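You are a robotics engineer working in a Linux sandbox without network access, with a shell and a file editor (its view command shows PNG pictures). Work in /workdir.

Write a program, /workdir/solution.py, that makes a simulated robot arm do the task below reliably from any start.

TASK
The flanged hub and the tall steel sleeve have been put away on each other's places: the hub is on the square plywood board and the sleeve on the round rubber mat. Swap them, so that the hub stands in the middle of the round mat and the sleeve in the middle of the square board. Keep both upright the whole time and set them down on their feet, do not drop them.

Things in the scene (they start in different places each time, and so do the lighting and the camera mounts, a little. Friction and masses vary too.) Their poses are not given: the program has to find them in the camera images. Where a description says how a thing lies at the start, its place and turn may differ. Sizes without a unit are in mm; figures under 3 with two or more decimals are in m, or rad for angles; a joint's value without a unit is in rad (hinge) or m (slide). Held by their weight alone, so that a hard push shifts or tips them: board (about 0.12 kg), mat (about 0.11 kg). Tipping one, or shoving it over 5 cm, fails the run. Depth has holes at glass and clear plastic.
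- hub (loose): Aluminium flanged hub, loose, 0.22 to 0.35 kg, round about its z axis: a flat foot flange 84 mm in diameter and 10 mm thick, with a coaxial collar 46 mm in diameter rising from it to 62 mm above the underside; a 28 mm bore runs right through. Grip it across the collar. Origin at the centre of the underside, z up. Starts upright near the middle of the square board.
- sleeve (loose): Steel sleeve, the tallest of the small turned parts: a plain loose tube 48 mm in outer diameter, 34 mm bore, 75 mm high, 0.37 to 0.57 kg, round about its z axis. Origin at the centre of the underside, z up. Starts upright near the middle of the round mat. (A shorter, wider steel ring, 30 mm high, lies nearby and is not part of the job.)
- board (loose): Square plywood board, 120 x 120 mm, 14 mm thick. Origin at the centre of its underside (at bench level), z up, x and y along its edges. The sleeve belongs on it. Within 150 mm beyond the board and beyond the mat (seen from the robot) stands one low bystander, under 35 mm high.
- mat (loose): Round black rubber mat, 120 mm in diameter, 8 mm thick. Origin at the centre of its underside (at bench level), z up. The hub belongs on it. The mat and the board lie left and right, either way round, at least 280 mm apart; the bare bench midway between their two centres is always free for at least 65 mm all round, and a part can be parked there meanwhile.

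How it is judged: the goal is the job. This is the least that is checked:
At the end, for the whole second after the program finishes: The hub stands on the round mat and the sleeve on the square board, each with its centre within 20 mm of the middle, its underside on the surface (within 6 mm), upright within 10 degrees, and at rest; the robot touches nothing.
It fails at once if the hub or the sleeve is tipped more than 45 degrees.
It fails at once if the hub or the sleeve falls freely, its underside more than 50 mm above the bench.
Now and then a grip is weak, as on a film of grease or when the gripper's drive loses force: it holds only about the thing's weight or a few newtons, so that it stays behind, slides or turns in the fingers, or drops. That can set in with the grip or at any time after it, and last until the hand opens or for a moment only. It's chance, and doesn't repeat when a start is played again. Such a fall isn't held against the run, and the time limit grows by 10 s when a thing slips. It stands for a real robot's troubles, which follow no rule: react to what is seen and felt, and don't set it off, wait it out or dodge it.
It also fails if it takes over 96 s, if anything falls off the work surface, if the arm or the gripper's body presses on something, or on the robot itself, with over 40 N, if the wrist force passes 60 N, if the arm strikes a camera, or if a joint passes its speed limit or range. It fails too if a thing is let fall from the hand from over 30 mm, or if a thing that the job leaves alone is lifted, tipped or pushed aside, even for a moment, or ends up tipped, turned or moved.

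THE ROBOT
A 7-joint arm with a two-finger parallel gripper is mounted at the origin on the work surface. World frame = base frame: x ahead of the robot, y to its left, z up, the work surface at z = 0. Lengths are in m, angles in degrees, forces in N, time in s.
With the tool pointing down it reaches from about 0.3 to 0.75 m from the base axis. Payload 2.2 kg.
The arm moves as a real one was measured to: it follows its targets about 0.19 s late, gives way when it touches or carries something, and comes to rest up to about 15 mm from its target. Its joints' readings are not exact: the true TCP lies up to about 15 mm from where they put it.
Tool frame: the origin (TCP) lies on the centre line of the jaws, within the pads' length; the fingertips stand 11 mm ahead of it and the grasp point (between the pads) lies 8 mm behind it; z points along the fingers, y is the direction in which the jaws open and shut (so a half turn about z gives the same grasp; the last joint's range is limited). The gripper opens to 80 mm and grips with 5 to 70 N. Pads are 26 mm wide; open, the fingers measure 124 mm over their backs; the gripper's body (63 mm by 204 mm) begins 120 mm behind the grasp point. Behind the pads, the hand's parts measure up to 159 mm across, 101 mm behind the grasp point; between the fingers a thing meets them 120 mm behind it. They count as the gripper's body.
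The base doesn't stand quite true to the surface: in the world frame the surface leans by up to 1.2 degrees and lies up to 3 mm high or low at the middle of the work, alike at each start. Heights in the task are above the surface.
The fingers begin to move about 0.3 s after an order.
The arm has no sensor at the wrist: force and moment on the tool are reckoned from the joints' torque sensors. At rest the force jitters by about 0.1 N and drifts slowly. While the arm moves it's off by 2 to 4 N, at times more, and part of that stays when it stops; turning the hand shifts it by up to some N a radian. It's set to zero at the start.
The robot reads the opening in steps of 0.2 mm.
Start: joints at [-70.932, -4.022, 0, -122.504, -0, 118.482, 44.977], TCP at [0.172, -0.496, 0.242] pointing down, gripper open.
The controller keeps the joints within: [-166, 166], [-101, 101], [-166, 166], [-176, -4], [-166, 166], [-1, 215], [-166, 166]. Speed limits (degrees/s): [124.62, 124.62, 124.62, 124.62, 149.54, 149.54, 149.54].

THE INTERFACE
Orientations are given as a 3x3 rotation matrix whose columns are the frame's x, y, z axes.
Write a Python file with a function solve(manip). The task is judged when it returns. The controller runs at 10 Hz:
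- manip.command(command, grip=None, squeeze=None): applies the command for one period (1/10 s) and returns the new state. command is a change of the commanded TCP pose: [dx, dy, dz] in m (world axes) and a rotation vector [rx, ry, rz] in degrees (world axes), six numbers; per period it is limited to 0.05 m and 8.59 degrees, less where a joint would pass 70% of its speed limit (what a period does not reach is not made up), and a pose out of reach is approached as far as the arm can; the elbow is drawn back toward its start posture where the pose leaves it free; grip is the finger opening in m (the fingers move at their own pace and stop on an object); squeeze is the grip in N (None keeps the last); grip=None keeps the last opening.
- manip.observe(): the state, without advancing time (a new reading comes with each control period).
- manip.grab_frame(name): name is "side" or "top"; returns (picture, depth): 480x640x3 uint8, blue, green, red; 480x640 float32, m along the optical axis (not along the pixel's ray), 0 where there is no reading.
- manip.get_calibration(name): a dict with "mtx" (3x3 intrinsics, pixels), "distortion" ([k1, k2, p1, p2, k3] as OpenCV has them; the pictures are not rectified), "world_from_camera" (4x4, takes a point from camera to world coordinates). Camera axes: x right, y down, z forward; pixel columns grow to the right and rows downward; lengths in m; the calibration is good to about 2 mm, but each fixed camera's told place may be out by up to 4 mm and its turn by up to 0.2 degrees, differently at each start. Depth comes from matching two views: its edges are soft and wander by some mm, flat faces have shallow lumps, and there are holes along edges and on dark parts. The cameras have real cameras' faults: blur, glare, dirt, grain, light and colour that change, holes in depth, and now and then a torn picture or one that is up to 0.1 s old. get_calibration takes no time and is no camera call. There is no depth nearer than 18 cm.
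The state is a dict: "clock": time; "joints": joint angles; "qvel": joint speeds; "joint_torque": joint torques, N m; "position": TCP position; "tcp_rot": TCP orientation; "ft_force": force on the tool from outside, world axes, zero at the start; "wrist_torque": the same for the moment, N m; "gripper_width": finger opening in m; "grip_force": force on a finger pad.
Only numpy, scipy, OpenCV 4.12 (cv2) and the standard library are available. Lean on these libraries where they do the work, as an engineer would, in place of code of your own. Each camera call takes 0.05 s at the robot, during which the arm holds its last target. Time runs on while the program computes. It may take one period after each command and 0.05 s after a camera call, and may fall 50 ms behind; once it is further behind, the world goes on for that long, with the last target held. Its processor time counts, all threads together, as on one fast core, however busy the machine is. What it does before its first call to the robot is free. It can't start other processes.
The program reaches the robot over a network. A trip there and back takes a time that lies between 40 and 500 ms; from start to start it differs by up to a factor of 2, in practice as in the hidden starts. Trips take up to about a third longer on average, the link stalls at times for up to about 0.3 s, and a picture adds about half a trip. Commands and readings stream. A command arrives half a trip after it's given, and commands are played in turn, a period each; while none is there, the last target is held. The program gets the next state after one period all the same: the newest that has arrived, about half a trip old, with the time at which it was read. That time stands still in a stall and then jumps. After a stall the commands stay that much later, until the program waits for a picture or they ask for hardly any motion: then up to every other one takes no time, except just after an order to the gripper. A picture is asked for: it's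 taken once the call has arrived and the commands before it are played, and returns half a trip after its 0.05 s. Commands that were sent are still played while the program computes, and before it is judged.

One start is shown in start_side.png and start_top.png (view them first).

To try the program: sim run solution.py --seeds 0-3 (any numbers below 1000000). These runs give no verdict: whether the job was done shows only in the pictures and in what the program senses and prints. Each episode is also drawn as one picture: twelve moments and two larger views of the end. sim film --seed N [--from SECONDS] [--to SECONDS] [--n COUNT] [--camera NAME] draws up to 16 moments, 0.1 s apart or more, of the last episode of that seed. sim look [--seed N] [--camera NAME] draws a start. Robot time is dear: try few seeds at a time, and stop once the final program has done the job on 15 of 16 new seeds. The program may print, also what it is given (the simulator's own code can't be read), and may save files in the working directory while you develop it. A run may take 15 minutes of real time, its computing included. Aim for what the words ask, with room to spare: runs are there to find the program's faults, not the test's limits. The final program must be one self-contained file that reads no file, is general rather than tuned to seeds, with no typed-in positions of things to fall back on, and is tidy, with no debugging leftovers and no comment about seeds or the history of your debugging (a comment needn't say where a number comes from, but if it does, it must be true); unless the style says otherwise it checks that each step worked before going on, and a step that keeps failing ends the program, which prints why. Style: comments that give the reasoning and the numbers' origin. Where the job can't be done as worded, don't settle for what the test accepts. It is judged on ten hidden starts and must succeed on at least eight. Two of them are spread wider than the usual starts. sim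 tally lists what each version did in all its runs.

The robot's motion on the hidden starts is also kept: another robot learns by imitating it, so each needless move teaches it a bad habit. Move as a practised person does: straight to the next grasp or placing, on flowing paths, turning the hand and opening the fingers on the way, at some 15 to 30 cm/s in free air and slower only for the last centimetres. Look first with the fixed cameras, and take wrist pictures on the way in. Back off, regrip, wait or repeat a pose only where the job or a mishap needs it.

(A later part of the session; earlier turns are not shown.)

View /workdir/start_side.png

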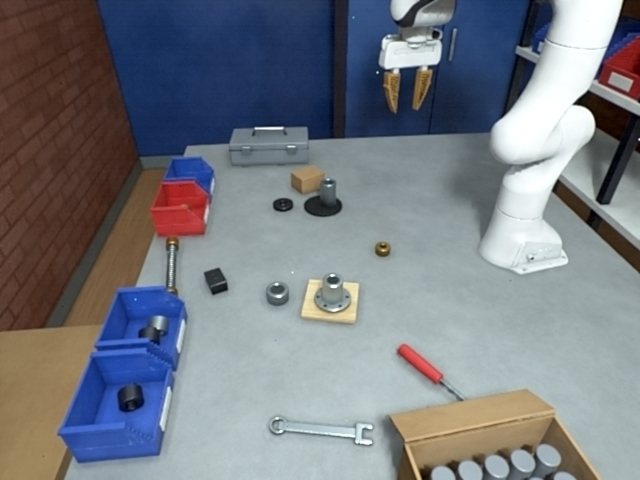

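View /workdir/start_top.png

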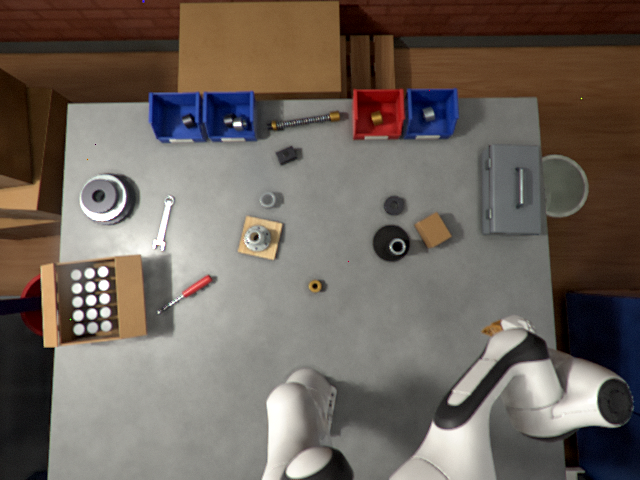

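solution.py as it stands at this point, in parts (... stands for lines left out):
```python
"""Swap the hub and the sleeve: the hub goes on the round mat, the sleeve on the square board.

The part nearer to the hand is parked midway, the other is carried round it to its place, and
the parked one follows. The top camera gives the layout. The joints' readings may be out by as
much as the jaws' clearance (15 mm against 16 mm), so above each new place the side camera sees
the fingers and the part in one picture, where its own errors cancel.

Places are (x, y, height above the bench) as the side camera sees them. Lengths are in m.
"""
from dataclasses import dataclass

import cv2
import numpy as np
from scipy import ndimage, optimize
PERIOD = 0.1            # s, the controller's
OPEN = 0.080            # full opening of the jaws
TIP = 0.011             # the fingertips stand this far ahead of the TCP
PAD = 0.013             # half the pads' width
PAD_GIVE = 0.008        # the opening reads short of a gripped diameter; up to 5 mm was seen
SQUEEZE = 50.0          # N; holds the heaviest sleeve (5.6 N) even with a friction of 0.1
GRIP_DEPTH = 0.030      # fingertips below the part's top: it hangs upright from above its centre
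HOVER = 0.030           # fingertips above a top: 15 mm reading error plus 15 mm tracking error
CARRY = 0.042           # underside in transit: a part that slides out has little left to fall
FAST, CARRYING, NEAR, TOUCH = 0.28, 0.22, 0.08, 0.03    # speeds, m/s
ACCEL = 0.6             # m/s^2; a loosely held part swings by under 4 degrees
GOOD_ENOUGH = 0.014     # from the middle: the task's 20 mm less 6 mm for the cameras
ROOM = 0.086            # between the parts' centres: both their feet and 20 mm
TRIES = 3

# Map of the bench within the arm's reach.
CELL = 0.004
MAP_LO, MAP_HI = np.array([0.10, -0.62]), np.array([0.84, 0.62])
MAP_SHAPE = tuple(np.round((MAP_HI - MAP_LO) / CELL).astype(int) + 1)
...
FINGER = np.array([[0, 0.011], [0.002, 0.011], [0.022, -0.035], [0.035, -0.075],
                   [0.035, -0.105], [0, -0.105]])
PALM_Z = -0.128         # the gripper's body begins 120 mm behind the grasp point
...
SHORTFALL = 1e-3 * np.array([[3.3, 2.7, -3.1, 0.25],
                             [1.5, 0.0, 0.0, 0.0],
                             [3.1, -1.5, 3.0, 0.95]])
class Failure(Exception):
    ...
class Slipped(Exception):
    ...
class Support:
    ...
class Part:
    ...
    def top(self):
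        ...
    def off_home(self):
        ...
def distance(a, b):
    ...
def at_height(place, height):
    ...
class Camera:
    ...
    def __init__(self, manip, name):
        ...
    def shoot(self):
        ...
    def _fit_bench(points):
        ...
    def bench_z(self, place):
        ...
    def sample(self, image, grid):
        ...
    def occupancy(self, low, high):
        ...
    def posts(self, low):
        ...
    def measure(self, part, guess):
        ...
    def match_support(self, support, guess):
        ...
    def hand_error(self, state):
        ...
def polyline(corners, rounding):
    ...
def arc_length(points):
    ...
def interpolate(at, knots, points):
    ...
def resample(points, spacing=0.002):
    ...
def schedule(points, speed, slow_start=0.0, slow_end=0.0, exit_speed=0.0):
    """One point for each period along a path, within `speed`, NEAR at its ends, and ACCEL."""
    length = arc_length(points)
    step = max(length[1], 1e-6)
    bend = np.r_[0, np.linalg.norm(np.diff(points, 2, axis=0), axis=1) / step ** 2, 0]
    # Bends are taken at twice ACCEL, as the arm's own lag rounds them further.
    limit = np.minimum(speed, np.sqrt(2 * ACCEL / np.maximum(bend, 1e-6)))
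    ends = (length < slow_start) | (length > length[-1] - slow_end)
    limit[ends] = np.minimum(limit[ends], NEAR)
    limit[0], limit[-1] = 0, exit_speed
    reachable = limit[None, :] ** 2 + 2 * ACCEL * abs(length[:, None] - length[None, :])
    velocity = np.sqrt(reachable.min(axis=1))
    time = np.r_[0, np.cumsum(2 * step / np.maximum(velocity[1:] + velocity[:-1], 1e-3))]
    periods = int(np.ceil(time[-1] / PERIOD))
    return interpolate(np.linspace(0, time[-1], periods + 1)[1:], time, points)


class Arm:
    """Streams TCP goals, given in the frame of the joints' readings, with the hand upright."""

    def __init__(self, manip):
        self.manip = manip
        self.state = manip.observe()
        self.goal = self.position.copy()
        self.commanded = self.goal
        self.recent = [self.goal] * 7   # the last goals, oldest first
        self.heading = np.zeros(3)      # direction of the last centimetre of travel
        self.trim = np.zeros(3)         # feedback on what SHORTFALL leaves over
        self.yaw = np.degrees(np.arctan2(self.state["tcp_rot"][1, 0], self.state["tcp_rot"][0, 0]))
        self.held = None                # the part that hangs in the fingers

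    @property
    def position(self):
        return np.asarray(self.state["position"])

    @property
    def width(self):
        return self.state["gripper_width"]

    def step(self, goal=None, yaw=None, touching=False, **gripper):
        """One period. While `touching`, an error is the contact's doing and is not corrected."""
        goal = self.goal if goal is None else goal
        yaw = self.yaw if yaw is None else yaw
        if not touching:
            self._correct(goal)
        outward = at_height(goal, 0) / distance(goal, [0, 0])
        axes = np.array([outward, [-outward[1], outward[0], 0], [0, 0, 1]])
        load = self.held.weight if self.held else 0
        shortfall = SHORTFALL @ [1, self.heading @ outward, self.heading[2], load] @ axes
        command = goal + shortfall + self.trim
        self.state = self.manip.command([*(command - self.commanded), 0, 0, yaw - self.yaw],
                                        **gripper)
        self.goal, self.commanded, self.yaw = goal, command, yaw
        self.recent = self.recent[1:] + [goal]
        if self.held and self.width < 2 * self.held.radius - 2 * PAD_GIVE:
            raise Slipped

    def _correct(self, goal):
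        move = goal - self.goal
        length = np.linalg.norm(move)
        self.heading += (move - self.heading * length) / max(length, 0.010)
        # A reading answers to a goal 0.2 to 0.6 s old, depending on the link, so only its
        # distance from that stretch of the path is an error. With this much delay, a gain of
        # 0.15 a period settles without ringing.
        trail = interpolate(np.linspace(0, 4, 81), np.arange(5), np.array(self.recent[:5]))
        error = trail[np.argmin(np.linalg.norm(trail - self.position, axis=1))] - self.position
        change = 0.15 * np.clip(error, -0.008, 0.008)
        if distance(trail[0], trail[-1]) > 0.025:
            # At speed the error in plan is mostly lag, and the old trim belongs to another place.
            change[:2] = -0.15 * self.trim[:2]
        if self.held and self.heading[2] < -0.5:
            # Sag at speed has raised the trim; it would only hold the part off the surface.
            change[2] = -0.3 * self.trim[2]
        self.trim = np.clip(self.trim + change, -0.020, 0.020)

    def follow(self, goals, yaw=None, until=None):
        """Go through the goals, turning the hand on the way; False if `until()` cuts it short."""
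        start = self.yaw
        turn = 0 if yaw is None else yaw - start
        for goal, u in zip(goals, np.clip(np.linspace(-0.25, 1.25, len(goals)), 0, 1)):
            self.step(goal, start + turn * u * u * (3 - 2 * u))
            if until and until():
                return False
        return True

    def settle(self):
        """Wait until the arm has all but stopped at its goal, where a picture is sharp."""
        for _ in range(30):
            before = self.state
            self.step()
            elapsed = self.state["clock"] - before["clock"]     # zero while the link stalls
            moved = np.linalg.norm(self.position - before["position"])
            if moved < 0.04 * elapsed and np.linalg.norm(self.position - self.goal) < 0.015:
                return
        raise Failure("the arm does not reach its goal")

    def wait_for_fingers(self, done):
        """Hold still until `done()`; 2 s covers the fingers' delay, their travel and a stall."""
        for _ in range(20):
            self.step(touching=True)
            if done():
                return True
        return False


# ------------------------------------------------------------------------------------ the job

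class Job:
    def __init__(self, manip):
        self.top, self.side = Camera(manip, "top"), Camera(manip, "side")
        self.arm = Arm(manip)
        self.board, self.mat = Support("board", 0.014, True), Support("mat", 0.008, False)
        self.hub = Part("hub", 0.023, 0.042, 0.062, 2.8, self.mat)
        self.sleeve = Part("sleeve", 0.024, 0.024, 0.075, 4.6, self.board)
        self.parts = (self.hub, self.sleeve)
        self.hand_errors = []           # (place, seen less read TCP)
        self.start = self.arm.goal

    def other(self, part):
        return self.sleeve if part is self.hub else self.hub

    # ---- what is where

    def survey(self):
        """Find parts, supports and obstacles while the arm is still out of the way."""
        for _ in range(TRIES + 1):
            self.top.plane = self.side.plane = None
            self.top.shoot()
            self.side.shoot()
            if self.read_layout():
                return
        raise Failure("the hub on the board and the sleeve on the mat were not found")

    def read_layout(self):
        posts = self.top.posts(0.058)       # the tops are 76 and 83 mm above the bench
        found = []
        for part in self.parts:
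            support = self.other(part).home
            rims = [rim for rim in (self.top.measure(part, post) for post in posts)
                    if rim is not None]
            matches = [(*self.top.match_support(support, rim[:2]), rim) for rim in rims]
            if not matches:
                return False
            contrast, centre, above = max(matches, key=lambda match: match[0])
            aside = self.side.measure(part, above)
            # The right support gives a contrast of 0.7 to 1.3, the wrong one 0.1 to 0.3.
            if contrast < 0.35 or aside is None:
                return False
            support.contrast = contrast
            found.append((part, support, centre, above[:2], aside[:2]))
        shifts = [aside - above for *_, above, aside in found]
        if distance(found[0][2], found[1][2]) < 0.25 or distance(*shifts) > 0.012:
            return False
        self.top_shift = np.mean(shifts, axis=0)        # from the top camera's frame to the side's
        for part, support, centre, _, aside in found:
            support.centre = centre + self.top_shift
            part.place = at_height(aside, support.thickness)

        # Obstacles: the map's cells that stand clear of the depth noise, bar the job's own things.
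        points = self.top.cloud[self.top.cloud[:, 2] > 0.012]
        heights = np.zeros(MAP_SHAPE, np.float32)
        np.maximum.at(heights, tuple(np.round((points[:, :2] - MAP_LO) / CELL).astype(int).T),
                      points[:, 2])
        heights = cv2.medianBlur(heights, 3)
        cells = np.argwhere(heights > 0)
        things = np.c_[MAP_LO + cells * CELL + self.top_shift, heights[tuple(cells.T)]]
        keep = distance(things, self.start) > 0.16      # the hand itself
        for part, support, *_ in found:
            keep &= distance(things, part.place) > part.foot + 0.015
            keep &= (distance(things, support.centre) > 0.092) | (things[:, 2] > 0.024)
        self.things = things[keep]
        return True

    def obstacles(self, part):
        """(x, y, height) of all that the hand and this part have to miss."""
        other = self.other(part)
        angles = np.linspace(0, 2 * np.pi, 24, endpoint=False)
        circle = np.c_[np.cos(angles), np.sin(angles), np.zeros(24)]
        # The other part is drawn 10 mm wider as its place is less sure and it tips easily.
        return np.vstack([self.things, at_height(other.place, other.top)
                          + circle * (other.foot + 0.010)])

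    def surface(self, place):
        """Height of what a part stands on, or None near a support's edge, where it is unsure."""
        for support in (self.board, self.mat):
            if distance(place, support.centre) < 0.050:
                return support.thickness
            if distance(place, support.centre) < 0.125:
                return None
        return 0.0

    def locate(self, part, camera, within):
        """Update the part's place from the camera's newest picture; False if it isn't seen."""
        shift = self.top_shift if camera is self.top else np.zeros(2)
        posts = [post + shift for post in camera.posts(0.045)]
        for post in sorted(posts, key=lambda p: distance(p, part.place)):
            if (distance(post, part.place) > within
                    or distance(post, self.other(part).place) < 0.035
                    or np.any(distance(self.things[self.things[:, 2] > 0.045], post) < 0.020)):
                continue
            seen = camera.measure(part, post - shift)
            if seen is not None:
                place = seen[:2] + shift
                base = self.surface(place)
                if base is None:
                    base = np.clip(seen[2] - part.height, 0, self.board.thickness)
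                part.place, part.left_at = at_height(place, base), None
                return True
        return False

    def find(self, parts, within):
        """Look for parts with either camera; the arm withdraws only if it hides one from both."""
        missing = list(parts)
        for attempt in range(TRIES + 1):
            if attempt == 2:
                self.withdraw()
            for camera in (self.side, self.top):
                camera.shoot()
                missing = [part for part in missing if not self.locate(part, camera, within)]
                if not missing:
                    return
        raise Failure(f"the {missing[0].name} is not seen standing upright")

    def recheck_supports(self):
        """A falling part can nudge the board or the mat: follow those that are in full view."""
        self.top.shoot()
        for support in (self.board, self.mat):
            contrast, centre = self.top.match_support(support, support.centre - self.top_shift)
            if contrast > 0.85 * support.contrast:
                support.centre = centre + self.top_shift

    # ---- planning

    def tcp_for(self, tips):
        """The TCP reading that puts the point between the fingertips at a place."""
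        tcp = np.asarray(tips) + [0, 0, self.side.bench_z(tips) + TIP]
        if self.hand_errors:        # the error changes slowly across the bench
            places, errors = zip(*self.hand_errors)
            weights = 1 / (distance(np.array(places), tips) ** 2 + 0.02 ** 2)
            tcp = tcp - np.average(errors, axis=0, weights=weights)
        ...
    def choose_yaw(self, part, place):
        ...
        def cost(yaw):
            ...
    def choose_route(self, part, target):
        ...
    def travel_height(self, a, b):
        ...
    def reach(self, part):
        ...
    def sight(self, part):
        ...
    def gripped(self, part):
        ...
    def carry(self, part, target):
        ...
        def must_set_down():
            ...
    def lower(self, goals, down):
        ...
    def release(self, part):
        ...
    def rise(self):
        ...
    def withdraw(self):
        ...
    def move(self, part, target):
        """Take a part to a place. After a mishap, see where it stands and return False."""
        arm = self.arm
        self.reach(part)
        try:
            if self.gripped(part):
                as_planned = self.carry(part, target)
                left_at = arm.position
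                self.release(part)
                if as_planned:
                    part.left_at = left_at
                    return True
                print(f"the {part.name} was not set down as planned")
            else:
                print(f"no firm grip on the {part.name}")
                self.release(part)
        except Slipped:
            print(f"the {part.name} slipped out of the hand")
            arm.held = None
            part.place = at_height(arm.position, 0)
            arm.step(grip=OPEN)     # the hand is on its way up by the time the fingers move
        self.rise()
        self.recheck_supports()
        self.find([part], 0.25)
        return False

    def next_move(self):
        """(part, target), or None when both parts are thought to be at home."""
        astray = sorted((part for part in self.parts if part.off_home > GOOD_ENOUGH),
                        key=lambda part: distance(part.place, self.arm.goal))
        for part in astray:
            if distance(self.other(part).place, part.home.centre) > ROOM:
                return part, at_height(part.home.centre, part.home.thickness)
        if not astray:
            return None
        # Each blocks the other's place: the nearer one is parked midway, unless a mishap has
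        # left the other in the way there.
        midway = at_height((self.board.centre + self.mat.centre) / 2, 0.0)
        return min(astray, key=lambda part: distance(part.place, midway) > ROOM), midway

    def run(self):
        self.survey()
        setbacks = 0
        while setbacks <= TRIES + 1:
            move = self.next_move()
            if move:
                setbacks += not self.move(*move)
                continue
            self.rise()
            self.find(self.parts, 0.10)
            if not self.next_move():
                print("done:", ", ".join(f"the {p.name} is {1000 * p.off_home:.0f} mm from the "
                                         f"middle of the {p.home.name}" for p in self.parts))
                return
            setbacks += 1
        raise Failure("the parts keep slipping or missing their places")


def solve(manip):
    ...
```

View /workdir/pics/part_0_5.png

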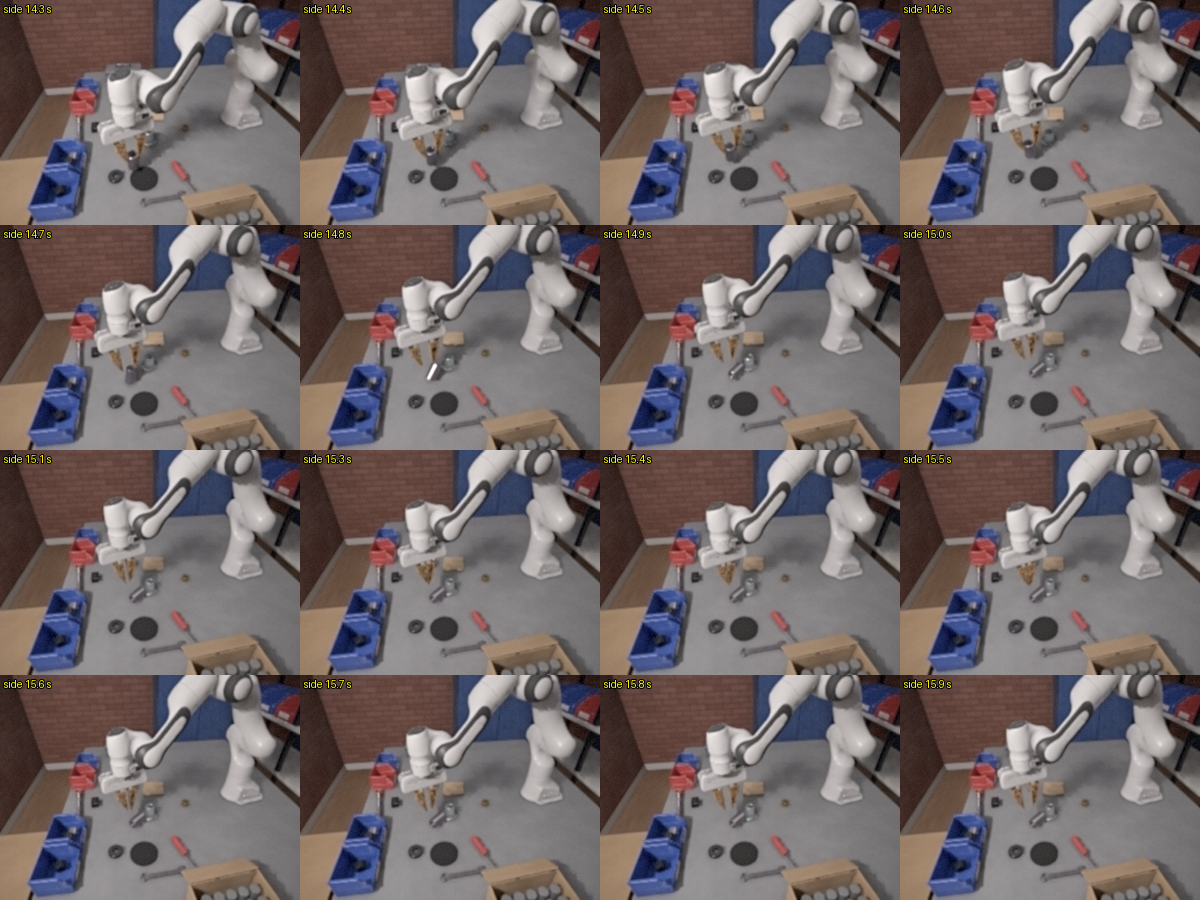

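```bash
cd /workdir; python3 - <<'E'
s=open('solution.py').read()
def cut(a,b,new):
    global s
    i=s.index(a);j=s.index(b,i);s=s[:i]+new+s[j:]
def rep(a,b):
    global s
    assert s.count(a)==1,a
    s=s.replace(a,b)
rep('''The part nearer to the hand is parked midway, the other is carried round it to its place, and
the parked one follows. The top camera gives the layout. The joints' readings may be out by as
much as the jaws' clearance (15 mm against 16 mm), so above each new place the side camera sees
the fingers and the part in one picture, where its own errors cancel.''','''The hub is parked midway, the sleeve is carried round it to the board, and the hub goes on to
the mat: the sleeve topples more easily, so it is handled only once. The top camera gives the
layout. The joints' readings may be out by as much as the jaws' clearance (15 mm against 16 mm),
so above each new place the side camera sees the fingers and the part in one picture, where its
own errors cancel.''')
cut("        # Each blocks the other's place","    def run(self)",'''        # Each blocks the other's place: park the hub, unless a mishap has left the sleeve midway.
        midway = at_height((self.board.centre + self.mat.centre) / 2, 0.0)
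        return self.hub if distance(self.sleeve.place, midway) > ROOM else self.sleeve, midway

''')
rep("0.28, 0.22, 0.08","0.28, 0.18, 0.08")
rep("for post in sorted(posts, key=lambda p: distance(p, part.place)):","# Last, the place where it should be: a tall neighbour can hide it among the posts.\n        for post in [*sorted(posts, key=lambda p: distance(p, part.place)), part.place[:2]]:")
open('solution.py','w').write(s)
E
cat > off3.py <<'E'
exec(open('off.py').read().split('ims=[]')[0])
from scipy import ndimage
def blobs(v):
    m=cv2.erode((~v).astype(np.uint8),np.ones((5,5)))[130:330,170:480];l,n=ndimage.label(m);return [tuple(int(x) for x in c) for c in ndimage.center_of_mass(m,l,range(1,n+1))]
for f in sorted(glob.glob('data/c*')):
  d=pickle.load(open(f,'rb'))
  for k in(0,1):
    J=S.Job(M(d,k));J.survey()
    print(f,[(round(c,2),(p-s.centre)*1e3) for s in(J.board,J.mat) for c,p in[J.side.match_support(s,s.centre)]],[round(J.travel_height(J.start,p.place),3) for p in J.parts],blobs(J.top.valid))
E
python3 off3.py
```

```text
data/c00_866.pkl [(0.29, array([ 2., 16.])), (0.92, array([0., 2.]))] [np.float64(0.113), np.float64(0.113)] [(112, 114)]
data/c00_866.pkl [(0.29, array([ 2., 16.])), (0.91, array([0., 2.]))] [np.float64(0.113), np.float64(0.113)] [(1, 101)]
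data/c01_869.pkl [(0.36, array([0., 8.])), (0.76, array([0., 4.]))] [np.float64(0.113), np.float64(0.113)] [(94, 171), (97, 169)]
data/c01_869.pkl [(0.34, array([0., 6.])), (0.76, array([0., 2.]))] [np.float64(0.113), np.float64(0.113)] [(29, 89)]
data/c02_865.pkl [(0.36, array([2., 6.])), (0.79, array([0., 2.]))] [np.float64(0.113), np.float64(0.113)] []
data/c02_865.pkl [(0.37, array([4., 4.])), (0.81, array([2., 2.]))] [np.float64(0.113), np.float64(0.113)] [(63, 69), (102, 192)]
data/c03_867.pkl [(0.33, array([-10.,   4.])), (0.84, array([-2.,  2.]))] [np.float64(0.113), np.float64(0.113)] []
data/c03_867.pkl [(0.32, array([-8.,  6.])), (0.84, array([-2.,  2.]))] [np.float64(0.113), np.float64(0.113)] [(0, 283), (66, 50)]
data/c04_1722.pkl [(0.37, array([-4., 14.])), (0.99, array([0., 4.]))] [np.float64(0.113), np.float64(0.113)] [(72, 179), (81, 289), (86, 217)]
data/c04_1722.pkl [(0.38, array([-4., 12.])), (0.95, array([0., 2.]))] [np.float64(0.113), np.float64(0.113)] [(77, 223)]
data/c05_1727.pkl [(0.33, array([4., 2.])), (0.8, array([-2.,  0.]))] [np.float64(0.113), np.float64(0.113)] []
data/c05_1727.pkl [(0.31, array([2., 4.])), (0.81, array([-2.,  2.]))] [np.float64(0.113), np.float64(0.113)] []
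data/c06_1725.pkl [(0.26, array([ -4., -16.])), (0.95, array([-2.,  0.]))] [np.float64(0.113), np.float64(0.113)] [(53, 181), (194, 304), (197, 300), (198, 296)]
data/c06_1725.pkl [(0.26, array([ -6., -14.])), (0.94, array([0., 2.]))] [np.float64(0.113), np.float64(0.113)] [(194, 304), (197, 299), (198, 296)]
data/c07_1731.pkl [(0.26, array([0., 2.])), (0.81, array([0., 0.]))] [np.float64(0.113), np.float64(0.113)] []
data/c07_1731.pkl [(0.25, array([-2., -6.])), (0.81, array([0., 2.]))] [np.float64(0.113), np.float64(0.113)] []
```

```bash
cd /workdir; python3 - <<'E'
s=open('solution.py').read()
def rep(a,b):
    global s
    assert s.count(a)==1,a
    s=s.replace(a,b)
rep('''            if self.read_layout():
                return
''','''            # The supports are seen from the top only, so a second picture rules out a torn one.
            if self.read_layout() and self.recheck_supports() < 0.006:
                return
''')
i=s.index("    def recheck_supports");j=s.index("    # ---- planning")
s=s[:i]+'''    def recheck_supports(self):
        """Measure the supports that are in full view again; returns the largest shift."""
        self.top.shoot()
        shifts = []
        for support in (self.board, self.mat):
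            contrast, centre = self.top.match_support(support, support.centre - self.top_shift)
            shifts.append(distance(centre + self.top_shift, support.centre))
            if contrast > 0.85 * support.contrast:
                support.centre = centre + self.top_shift
        return max(shifts)

'''+s[j:]
rep("        self.recheck_supports()\n","        self.recheck_supports()     # a falling part can nudge the board or the mat\n")
open('solution.py','w').write(s)
E
python3 off.py 2>&1 | grep -v '^data/e' | cut -c1-110 | head -14; sed -n '1,100p;245,800p' solution.py; awk 'length>100' solution.py
```

```text
data/c00_866.pkl 0.08 0.24 [1.8 3.1] [ 478.6 -291.4] [479.1  85.7] [ 477.1 -281.2   14. ] [458.6  91.5   8. ] 
data/c00_866.pkl 0.08 0.19 [2.5 3.5] [ 480.3 -290.1] [478.2  84.4] [ 478.5 -281.    14. ] [457.9  91.3   8. ] 
    hub 0.047 -70.93177074270953 -70.93177074270953
    sleeve 0.042 -70.93177074270953 -70.93177074270953
    hub 0.046 -70.93177074270953 -70.93177074270953
data/c01_869.pkl 0.06 0.19 [2.3 3.1] [496.9 272.3] [540.6 -74.5] [489.5 267.7  14. ] [533.9 -53.8   8. ] 6 [ar
data/c01_869.pkl 0.06 0.19 [2.4 3.3] [498.  274.9] [540.1 -73.3] [489.1 267.3  14. ] [535.  -55.7   8. ] 5 [ar
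    hub 0.047 -70.929165316755 -70.929165316755
    sleeve 0.042 -70.929165316755 -70.929165316755
    hub 0.042 -70.929165316755 -70.929165316755
data/c02_865.pkl 0.07 0.27 [ 0.6 -0.7] [469.7 159.8] [ 491.4 -164. ] [466.  165.4  14. ] [ 517.1 -157.6    8. 
data/c02_865.pkl 0.06 0.19 [-0.5 -1.2] [469. 160.] [ 490.1 -164. ] [466.  165.6  14. ] [ 517.2 -157.6    8. ] 
    hub 0.047 -70.93165664953924 -70.93165664953924
    sleeve 0.042 -70.93165664953924 -70.93165664953924
"""Swap the hub and the sleeve: the hub goes on the round mat, the sleeve on the square board.

The hub is parked midway, the sleeve is carried round it to the board, and the hub goes on to
the mat: the sleeve topples more easily, so it is handled only once. The top camera gives the
layout. The joints' readings may be out by as much as the jaws' clearance (15 mm against 16 mm),
so above each new place the side camera sees the fingers and the part in one picture, where its
own errors cancel.

Places are (x, y, height above the bench) as the side camera sees them. Lengths are in m.
"""
from dataclasses import dataclass

import cv2
import numpy as np
from scipy import ndimage, optimize

PERIOD = 0.1            # s, the controller's
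OPEN = 0.080            # full opening of the jaws
TIP = 0.011             # the fingertips stand this far ahead of the TCP
PAD = 0.013             # half the pads' width
PAD_GIVE = 0.008        # the opening reads short of a gripped diameter; up to 5 mm was seen
SQUEEZE = 50.0          # N; holds the heaviest sleeve (5.6 N) even with a friction of 0.1
GRIP_DEPTH = 0.030      # fingertips below the part's top: it hangs upright from above its centre
HOVER = 0.030           # fingertips above a top: 15 mm reading error plus 15 mm tracking error
CARRY = 0.042           # underside in transit: a part that slides out has little left to fall
FAST, CARRYING, NEAR, TOUCH = 0.28, 0.18, 0.08, 0.03    # speeds, m/s
ACCEL = 0.6             # m/s^2; a loosely held part swings by under 4 degrees
GOOD_ENOUGH = 0.014     # from the middle: the task's 20 mm less 6 mm for the cameras
ROOM = 0.086            # between the parts' centres: both their feet and 20 mm
TRIES = 3

# Map of the bench within the arm's reach.
CELL = 0.004
MAP_LO, MAP_HI = np.array([0.10, -0.62]), np.array([0.84, 0.62])
MAP_SHAPE = tuple(np.round((MAP_HI - MAP_LO) / CELL).astype(int) + 1)

# A finger's outline as (distance behind its pad, tool z), traced from side camera pictures.
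FINGER = np.array([[0, 0.011], [0.002, 0.011], [0.022, -0.035], [0.035, -0.075],
                   [0.035, -0.105], [0, -0.105]])
PALM_Z = -0.128         # the gripper's body begins 120 mm behind the grasp point

# How far friction and load keep the arm short of its target, fitted to logged moves (some 3 mm rms
# is left). Rows: outward from the base, round it, up. Columns: always, heading outward,
# heading up, per newton carried.
SHORTFALL = 1e-3 * np.array([[3.3, 2.7, -3.1, 0.25],
                             [1.5, 0.0, 0.0, 0.0],
                             [3.1, -1.5, 3.0, 0.95]])


class Failure(Exception):
    """A step that cannot be done; ends the program."""


class Slipped(Exception):
    """The part is no longer between the fingers."""


@dataclass
class Support:
    name: str
    thickness: float
    square: bool
    centre: np.ndarray = None
    contrast: float = 0.0           # of its outline when first seen, with nothing in the way
    half: float = 0.060


@dataclass
class Part:
    name: str
    radius: float           # where it is gripped
    foot: float             # radius of its underside
    height: float
    weight: float           # N, the middle of its range
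    home: Support
    place: np.ndarray = None        # centre of its underside
    left_at: np.ndarray = None      # TCP reading when it was let go, while that still holds

    @property
    def top(self):
        return self.place[2] + self.height

    @property
    def off_home(self):
        return distance(self.place, self.home.centre)


def distance(a, b):
    """Distance in plan."""
    return np.linalg.norm(np.asarray(a)[..., :2] - np.asarray(b)[..., :2], axis=-1)


def at_height(place, height):
    return np.array([place[0], place[1], height])


# ------------------------------------------------------------------------------------- seeing

class Camera:
    """A fixed camera with its newest picture, and the bench plane as this camera sees it."""

        step, search = 0.0015, 15
        zs, ys = np.mgrid[-112:28, -72:73] * step
        grid = np.dstack([np.full_like(zs, face), ys, zs]) @ rot.T + tcp
        # Whole fingers are taken, sides included, so that both edges blur alike.
        behind = (x - face) * away
        seen = self.sample(self.valid & (behind > -0.02) & (behind < 2 * PAD + 0.008), grid)
        zs, ys = zs[search:-search, search:-search], ys[search:-search, search:-search]
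        template = (zs < PALM_Z).astype(np.uint8)
        for side in (-1, 1):
            outline = np.c_[side * (state["gripper_width"] / 2 + FINGER[:, 0]), FINGER[:, 1]]
            swept = np.vstack([outline, outline - 2 * PAD * view[1:] / abs(view[0])])
            corners = np.round((swept - [ys[0, 0], zs[0, 0]]) / step * 16).astype(np.int32)
            cv2.fillConvexPoly(template, cv2.convexHull(corners), 1, shift=4)
        score = cv2.matchTemplate(seen, template.astype(np.float32), cv2.TM_CCOEFF_NORMED)
        _, quality, _, (column, row) = cv2.minMaxLoc(score)
        error = np.array([face + away * PAD, (column - search) * step, (row - search) * step])
        if quality < 0.65 or np.linalg.norm(error) > 0.026:     # torn picture or a wrong match
            return None
        return rot @ error


# ------------------------------------------------------------------------------------- moving

def polyline(corners, rounding):
    """Dense points along straight legs whose corners are rounded over at most `rounding`."""
    corners = [np.asarray(c, float) for c in corners]
    u = np.linspace(0, 1, 24)[:, None]
    points = [corners[0]]
    for before, corner, after in zip(corners, corners[1:], corners[2:]):
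        a, b = (corner + (other - corner)
                * min(0.5, rounding / max(np.linalg.norm(other - corner), 1e-9))
                for other in (before, after))
        points.extend((1 - u) ** 2 * a + 2 * u * (1 - u) * corner + u ** 2 * b)
    return resample(np.array(points + [corners[-1]]))


def arc_length(points):
    return np.r_[0, np.cumsum(np.linalg.norm(np.diff(points, axis=0), axis=1))]


def interpolate(at, knots, points):
    return np.stack([np.interp(at, knots, column) for column in points.T], -1)


def resample(points, spacing=0.002):
    length = arc_length(points)
    return interpolate(np.linspace(0, length[-1], int(length[-1] / spacing) + 3), length, points)


def schedule(points, speed, slow_start=0.0, slow_end=0.0, exit_speed=0.0):
    """One point for each period along a path, within `speed`, NEAR at its ends, and ACCEL."""
    length = arc_length(points)
    step = max(length[1], 1e-6)
    bend = np.r_[0, np.linalg.norm(np.diff(points, 2, axis=0), axis=1) / step ** 2, 0]
    # Bends are taken at twice ACCEL, as the arm's own lag rounds them further.
    limit = np.minimum(speed, np.sqrt(2 * ACCEL / np.maximum(bend, 1e-6)))
    ends = (length < slow_start) | (length > length[-1] - slow_end)
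    limit[ends] = np.minimum(limit[ends], NEAR)
    limit[0], limit[-1] = 0, exit_speed
    reachable = limit[None, :] ** 2 + 2 * ACCEL * abs(length[:, None] - length[None, :])
    velocity = np.sqrt(reachable.min(axis=1))
    time = np.r_[0, np.cumsum(2 * step / np.maximum(velocity[1:] + velocity[:-1], 1e-3))]
    periods = int(np.ceil(time[-1] / PERIOD))
    return interpolate(np.linspace(0, time[-1], periods + 1)[1:], time, points)


class Arm:
    """Streams TCP goals, given in the frame of the joints' readings, with the hand upright."""

    def __init__(self, manip):
        self.manip = manip
        self.state = manip.observe()
        self.goal = self.position.copy()
        self.commanded = self.goal
        self.recent = [self.goal] * 7   # the last goals, oldest first
        self.heading = np.zeros(3)      # direction of the last centimetre of travel
        self.trim = np.zeros(3)         # feedback on what SHORTFALL leaves over
        self.yaw = np.degrees(np.arctan2(self.state["tcp_rot"][1, 0], self.state["tcp_rot"][0, 0]))
        self.held = None                # the part that hangs in the fingers

    @property
    def position(self):
        return np.asarray(self.state["position"])

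    @property
    def width(self):
        return self.state["gripper_width"]

    def step(self, goal=None, yaw=None, touching=False, **gripper):
        """One period. While `touching`, an error is the contact's doing and is not corrected."""
        goal = self.goal if goal is None else goal
        yaw = self.yaw if yaw is None else yaw
        if not touching:
            self._correct(goal)
        outward = at_height(goal, 0) / distance(goal, [0, 0])
        axes = np.array([outward, [-outward[1], outward[0], 0], [0, 0, 1]])
        load = self.held.weight if self.held else 0
        shortfall = SHORTFALL @ [1, self.heading @ outward, self.heading[2], load] @ axes
        command = goal + shortfall + self.trim
        self.state = self.manip.command([*(command - self.commanded), 0, 0, yaw - self.yaw],
                                        **gripper)
        self.goal, self.commanded, self.yaw = goal, command, yaw
        self.recent = self.recent[1:] + [goal]
        if self.held and self.width < 2 * self.held.radius - 2 * PAD_GIVE:
            raise Slipped

    def _correct(self, goal):
        move = goal - self.goal
        length = np.linalg.norm(move)
        self.heading += (move - self.heading * length) / max(length, 0.010)
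        # A reading answers to a goal 0.2 to 0.6 s old, depending on the link, so only its
        # distance from that stretch of the path is an error. With this much delay, a gain of
        # 0.15 a period settles without ringing.
        trail = interpolate(np.linspace(0, 4, 81), np.arange(5), np.array(self.recent[:5]))
        error = trail[np.argmin(np.linalg.norm(trail - self.position, axis=1))] - self.position
        change = 0.15 * np.clip(error, -0.008, 0.008)
        if distance(trail[0], trail[-1]) > 0.025:
            # At speed the error in plan is mostly lag, and the old trim belongs to another place.
            change[:2] = -0.15 * self.trim[:2]
        if self.held and self.heading[2] < -0.5:
            # Sag at speed has raised the trim; it would only hold the part off the surface.
            change[2] = -0.3 * self.trim[2]
        self.trim = np.clip(self.trim + change, -0.020, 0.020)

    def follow(self, goals, yaw=None, until=None):
        """Go through the goals, turning the hand on the way; False if `until()` cuts it short."""
        start = self.yaw
        turn = 0 if yaw is None else yaw - start
        for goal, u in zip(goals, np.clip(np.linspace(-0.25, 1.25, len(goals)), 0, 1)):
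            self.step(goal, start + turn * u * u * (3 - 2 * u))
            if until and until():
                return False
        return True

    def settle(self):
        """Wait until the arm has all but stopped at its goal, where a picture is sharp."""
        for _ in range(30):
            before = self.state
            self.step()
            elapsed = self.state["clock"] - before["clock"]     # zero while the link stalls
            moved = np.linalg.norm(self.position - before["position"])
            if moved < 0.04 * elapsed and np.linalg.norm(self.position - self.goal) < 0.015:
                return
        raise Failure("the arm does not reach its goal")

    def wait_for_fingers(self, done):
        """Hold still until `done()`; 2 s covers the fingers' delay, their travel and a stall."""
        for _ in range(20):
            self.step(touching=True)
            if done():
                return True
        return False


# ------------------------------------------------------------------------------------ the job

class Job:
    def __init__(self, manip):
        self.top, self.side = Camera(manip, "top"), Camera(manip, "side")
        self.arm = Arm(manip)
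        self.board, self.mat = Support("board", 0.014, True), Support("mat", 0.008, False)
        self.hub = Part("hub", 0.023, 0.042, 0.062, 2.8, self.mat)
        self.sleeve = Part("sleeve", 0.024, 0.024, 0.075, 4.6, self.board)
        self.parts = (self.hub, self.sleeve)
        self.hand_errors = []           # (place, seen less read TCP)
        self.start = self.arm.goal

    def other(self, part):
        return self.sleeve if part is self.hub else self.hub

    # ---- what is where

    def survey(self):
        """Find parts, supports and obstacles while the arm is still out of the way."""
        for _ in range(TRIES + 1):
            self.top.plane = self.side.plane = None
            self.top.shoot()
            self.side.shoot()
            # The supports are seen from the top only, so a second picture rules out a torn one.
            if self.read_layout() and self.recheck_supports() < 0.006:
                return
        raise Failure("the hub on the board and the sleeve on the mat were not found")

    def read_layout(self):
        posts = self.top.posts(0.058)       # the tops are 76 and 83 mm above the bench
        found = []
        for part in self.parts:
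            support = self.other(part).home
            rims = [rim for rim in (self.top.measure(part, post) for post in posts)
                    if rim is not None]
            matches = [(*self.top.match_support(support, rim[:2]), rim) for rim in rims]
            if not matches:
                return False
            contrast, centre, above = max(matches, key=lambda match: match[0])
            aside = self.side.measure(part, above)
            # The right support gives a contrast of 0.7 to 1.3, the wrong one 0.1 to 0.3.
            if contrast < 0.35 or aside is None:
                return False
            support.contrast = contrast
            found.append((part, support, centre, above[:2], aside[:2]))
        shifts = [aside - above for *_, above, aside in found]
        if distance(found[0][2], found[1][2]) < 0.25 or distance(*shifts) > 0.012:
            return False
        self.top_shift = np.mean(shifts, axis=0)        # from the top camera's frame to the side's
< truncated lines 320-357 >
...ocate(self, part, camera, within):
        """Update the part's place from the camera's newest picture; False if it isn't seen."""
        shift = self.top_shift if camera is self.top else np.zeros(2)
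        posts = [post + shift for post in camera.posts(0.045)]
        # Last, the place where it should be: a tall neighbour can hide it among the posts.
        for post in [*sorted(posts, key=lambda p: distance(p, part.place)), part.place[:2]]:
            if (distance(post, part.place) > within
                    or distance(post, self.other(part).place) < 0.035
                    or np.any(distance(self.things[self.things[:, 2] > 0.045], post) < 0.020)):
                continue
            seen = camera.measure(part, post - shift)
            if seen is not None:
                place = seen[:2] + shift
                base = self.surface(place)
                if base is None:
                    base = np.clip(seen[2] - part.height, 0, self.board.thickness)
                part.place, part.left_at = at_height(place, base), None
                return True
        return False

    def find(self, parts, within):
        """Look for parts with either camera; the arm withdraws only if it hides one from both."""
        missing = list(parts)
        for attempt in range(TRIES + 1):
            if attempt == 2:
                self.withdraw()
            for camera in (self.side, self.top):
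                camera.shoot()
                missing = [part for part in missing if not self.locate(part, camera, within)]
                if not missing:
                    return
        raise Failure(f"the {missing[0].name} is not seen standing upright")

    def recheck_supports(self):
        """Measure the supports that are in full view again; returns the largest shift."""
        self.top.shoot()
        shifts = []
        for support in (self.board, self.mat):
            contrast, centre = self.top.match_support(support, support.centre - self.top_shift)
            shifts.append(distance(centre + self.top_shift, support.centre))
            if contrast > 0.85 * support.contrast:
                support.centre = centre + self.top_shift
        return max(shifts)

    # ---- planning

    def tcp_for(self, tips):
        """The TCP reading that puts the point between the fingertips at a place."""
        tcp = np.asarray(tips) + [0, 0, self.side.bench_z(tips) + TIP]
        if self.hand_errors:        # the error changes slowly across the bench
            places, errors = zip(*self.hand_errors)
            weights = 1 / (distance(np.array(places), tips) ** 2 + 0.02 ** 2)
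            tcp = tcp - np.average(errors, axis=0, weights=weights)
        return tcp

    def choose_yaw(self, part, place):
        """The least turn that keeps the open fingers clear, in view, and joint 7 in range.

        The parts are round, so mostly the hand need not turn at all.
        """
        things = self.obstacles(part) - at_height(place, place[2] + part.height - GRIP_DEPTH)
        things = things[(things[:, 2] > -0.008) & (distance(things, [0, 0]) < 0.10), :2]
        azimuth = np.degrees(np.arctan2(place[1], place[0]))
        sight = np.degrees(np.arctan2(*(place[:2] - self.side.origin[:2])[::-1]))

        def cost(yaw):
            c, s = np.cos(np.radians(yaw)), np.sin(np.radians(yaw))
            along, across = abs(things @ [c, s]), abs(things @ [-s, c])
            # The open fingers are 124 mm over their backs; 10 mm is kept free all round.
            hits = np.count_nonzero((along < PAD + 0.010) & (across < 0.072))
            return abs(yaw - self.arm.yaw) + 3 * max(0, abs(yaw - sight) - 40) + 100 * hits

        # With the hand upright, joint 7 stands at 45 + azimuth - yaw; its range ends at 166.
        yaws = self.arm.yaw + np.arange(-90, 91, 3)
        return min(yaws[abs(45 + azimuth - yaws) < 156], key=cost)

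    def choose_route(self, part, target):
        """(plan points, height of the underside): straight if that is free, else bowed.

        Going round the parked part, not over it, keeps any fall short and on the bare bench.
        """
        start, chord = part.place[:2], (target - part.place)[:2]
        normal = np.array([-chord[1], chord[0]]) / max(np.linalg.norm(chord), 1e-6)
        things = self.obstacles(part)
        things = things[distance(things, start + chord / 2) < np.linalg.norm(chord) / 2 + 0.15]
        u = np.linspace(0, 1, 31)[:, None]
        # At the least, the lift takes the fingers off a part that stays behind.
        lowest = max(CARRY, part.place[2] + GRIP_DEPTH + 0.003)
        options = []
        for bow in np.arange(-0.12, 0.121, 0.01):
            route = start + u * chord + bow * np.sin(np.pi * u) * normal
            reach = distance(route, [0, 0])
            if reach.min() < min(0.33, *reach[[0, -1]]) or reach.max() > max(0.72, *reach[[0, -1]]):
                continue
            under = things[distance(things[:, None], route).min(axis=1) < part.foot + 0.015, 2]
            height = max(lowest, under.max(initial=0) + 0.020)
            # A detour of 5 cm is worth 1 cm of height, or not passing over something.
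            options.append((arc_length(route)[-1] + 5 * height + 0.05 * bool(len(under)),
                            route, height))
        return min(options, key=lambda option: option[0])[1:]

    def travel_height(self, a, b):
        """Height of the fingertips that clears both parts and all else between two places."""
        line = np.linspace(a[:2], b[:2], 20)
        near = self.things[distance(self.things[:, None], line).min(axis=1) < 0.075, 2]
        return max(near.max(initial=0), *(part.top for part in self.parts)) + HOVER

    # ---- handling

    def reach(self, part):
        """Bring the open fingers down round the part, and order them shut as they arrive."""
        arm = self.arm
        yaw = self.choose_yaw(part, part.place)
        above = self.tcp_for(at_height(part.place, self.travel_height(arm.goal, part.place)))
        corners = [arm.goal, above]
        if arm.goal[2] < above[2] - 0.005:
            corners.insert(1, at_height(arm.goal, above[2]))
        if part.left_at is not None:
            # The same reading gives the same true pose, so no picture is needed.
            corners[-1] = at_height(part.left_at, above[2])
            path = polyline(corners + [part.left_at], HOVER)
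            goals = schedule(path, FAST, slow_end=above[2] - part.left_at[2])
            part.left_at = None
        else:
            arm.follow(schedule(polyline(corners, HOVER), FAST), yaw)
            arm.settle()
            self.sight(part)
            grasp = self.tcp_for(at_height(part.place, part.top - GRIP_DEPTH))
            # The sideways correction is over before the fingertips pass the part's top.
            lined_up = at_height(grasp, min(arm.goal[2], grasp[2] + GRIP_DEPTH + 0.015))
            goals = schedule(polyline([arm.goal, lined_up, grasp], 0.010), NEAR)
        # The fingers start 0.3 s after the order and travel as long again: the arm is there first.
        arm.follow(goals[:-1], yaw)
        arm.step(goals[-1], grip=0.0, squeeze=SQUEEZE)
        for _ in range(3):
            arm.step()

    def sight(self, part):
        """Measure the fingers and the part below them in one side picture."""
        for _ in range(TRIES + 1):
            self.side.shoot()
            error = self.side.hand_error(self.arm.manip.observe())
            if error is not None and self.locate(part, self.side, 0.04):
                self.hand_errors.append((part.place, error))
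                return
        raise Failure(f"the side camera does not show the fingers over the {part.name}")

    def gripped(self, part):
        """Wait for the jaws to shut; True if they press firmly at the part's diameter."""
        arm = self.arm
        firm = arm.wait_for_fingers(lambda: arm.state["grip_force"] > SQUEEZE / 2)
        return firm and abs(arm.width - 2 * part.radius) < PAD_GIVE

    def carry(self, part, target):
        """Lift, cross and lower in one movement; True if the surface is felt where expected.

        If the grip fades on the way, the part is set down at the first free, level spot.
        """
        arm = self.arm
        route, height = self.choose_route(part, target)
        hang = [0, 0, part.height - GRIP_DEPTH]         # from the underside to the fingertips
        level = np.array([self.tcp_for(at_height(point, height) + hang) for point in route])
        level[:, :2] += np.linspace(1, 0, len(level))[:, None] * (arm.goal - level[0])[:2]
        down = self.tcp_for(target + hang)
        path = polyline([arm.goal, *resample(level, 0.03), down + [0, 0, 0.004]], 0.012)
        goals = schedule(path, CARRYING, level[0, 2] - arm.goal[2], level[-1, 2] - down[2], TOUCH)
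        descent = np.flatnonzero(distance(goals, down) > 0.001).max(initial=0) + 1
        to_place, things = part.place - arm.goal, self.obstacles(part)
        pressed = [SQUEEZE]

        def must_set_down():
            # Two readings, because a sound grip's force also dips for single periods.
            pressed.append(arm.state["grip_force"])
            spot = arm.goal + to_place
            return (max(pressed[-2:]) < SQUEEZE / 3 and self.surface(spot) is not None
                    and distance(things, spot).min() > part.foot + 0.005)

        arm.held = part
        if arm.follow(goals[:descent], self.choose_yaw(part, target), must_set_down):
            part.place = target
            return self.lower(goals[descent:], down) and abs(arm.position[2] - down[2]) < 0.008
        print(f"the grip on the {part.name} is fading")
        spot = arm.goal + to_place
        part.place = at_height(spot, self.surface(spot))
        down = at_height(arm.goal, self.tcp_for(part.place + hang)[2])
        self.lower(schedule(polyline([arm.goal, down], 0), NEAR, exit_speed=TOUCH), down)
        return False

    def lower(self, goals, down):
        """Follow the goals and creep on past `down` until the surface is felt; False if not."""
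        arm = self.arm
        # Under load the hand trails its goal by some 15 mm, so the goal has to go well below.
        creep = np.arange(goals[-1][2], down[2] - 0.040, -TOUCH * PERIOD)[1:]
        forces = [arm.state["ft_force"][2]]
        for count, goal in enumerate([*goals, *(at_height(down, z) for z in creep)]):
            # Stop short of the hub's flange (22 mm below the fingertips, less 12 mm for the
            # delay) should the part slide up in a weak grip.
            if arm.position[2] < down[2] - 0.010:
                break
            before = arm.state
            arm.step(goal)
            forces.append(arm.state["ft_force"][2])
            push = forces[-1] - np.median(forces[:max(1, len(forces) - 2)])
            sunk = before["position"][2] - arm.position[2]
            stopped = count > 5 and sunk < TOUCH / 3 * (arm.state["clock"] - before["clock"])
            # The force reading wanders by up to 4 N in motion, so a smaller push counts only
            # if the hand has stopped sinking too.
            if push > 7 or (push > 3.5 and stopped):
                return True
        return False

    def release(self, part):
        """Stop pressing down, open the hand, and wait until the pads are off the part."""
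        arm = self.arm
        arm.held = None
        arm.trim[2] = 0
        arm.step(at_height(arm.goal, arm.position[2]), touching=True, grip=OPEN)
        if not arm.wait_for_fingers(lambda: arm.width > 2 * part.radius + 0.003):
            raise Failure("the gripper does not open")

    def rise(self):
        """Take the fingers straight up, clear of both parts."""
        arm = self.arm
        clear = self.tcp_for(at_height(arm.goal, self.travel_height(arm.goal, arm.goal) + 0.01))
        clear = at_height(arm.goal, max(clear[2], arm.goal[2] + 0.002))
        arm.follow(schedule(polyline([arm.goal, clear], 0), FAST))
        arm.settle()

    def withdraw(self):
        """Take the hand up and part of the way back to its start, out of the cameras' view."""
        arm = self.arm
        up = arm.goal + [0, 0, 0.10]
        away = at_height(up + 0.6 * (self.start - up), up[2])
        arm.follow(schedule(polyline([arm.goal, up, away], 0.05), FAST))
        arm.settle()

    def move(self, part, target):
        """Take a part to a place. After a mishap, see where it stands and return False."""
        arm = self.arm
        self.reach(part)
        try:
            if self.gripped(part):
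                as_planned = self.carry(part, target)
                left_at = arm.position
                self.release(part)
                if as_planned:
                    part.left_at = left_at
                    return True
                print(f"the {part.name} was not set down as planned")
            else:
                print(f"no firm grip on the {part.name}")
                self.release(part)
        except Slipped:
            print(f"the {part.name} slipped out of the hand")
            arm.held = None
            part.place = at_height(arm.position, 0)
            arm.step(grip=OPEN)     # the hand is on its way up by the time the fingers move
        self.rise()
        self.recheck_supports()     # a falling part can nudge the board or the mat
        self.find([part], 0.25)
        return False

    def next_move(self):
        """(part, target), or None when both parts are thought to be at home."""
        astray = sorted((part for part in self.parts if part.off_home > GOOD_ENOUGH),
                        key=lambda part: distance(part.place, self.arm.goal))
        for part in astray:
            if distance(self.other(part).place, part.home.centre) > ROOM:
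                return part, at_height(part.home.centre, part.home.thickness)
        if not astray:
            return None
        # Each blocks the other's place: park the hub, unless a mishap has left the sleeve midway.
        midway = at_height((self.board.centre + self.mat.centre) / 2, 0.0)
        return self.hub if distance(self.sleeve.place, midway) > ROOM else self.sleeve, midway

    def run(self):
        self.survey()
        setbacks = 0
        while setbacks <= TRIES + 1:
            move = self.next_move()
            if move:
                setbacks += not self.move(*move)
                continue
            self.rise()
            self.find(self.parts, 0.10)
            if not self.next_move():
                print("done:", ", ".join(f"the {p.name} is {1000 * p.off_home:.0f} mm from the "
                                         f"middle of the {p.home.name}" for p in self.parts))
                return
            setbacks += 1
        raise Failure("the parts keep slipping or missing their places")


def solve(manip):
    try:
        Job(manip).run()
    except Failure as failure:
        print("stopped:", failure)
```

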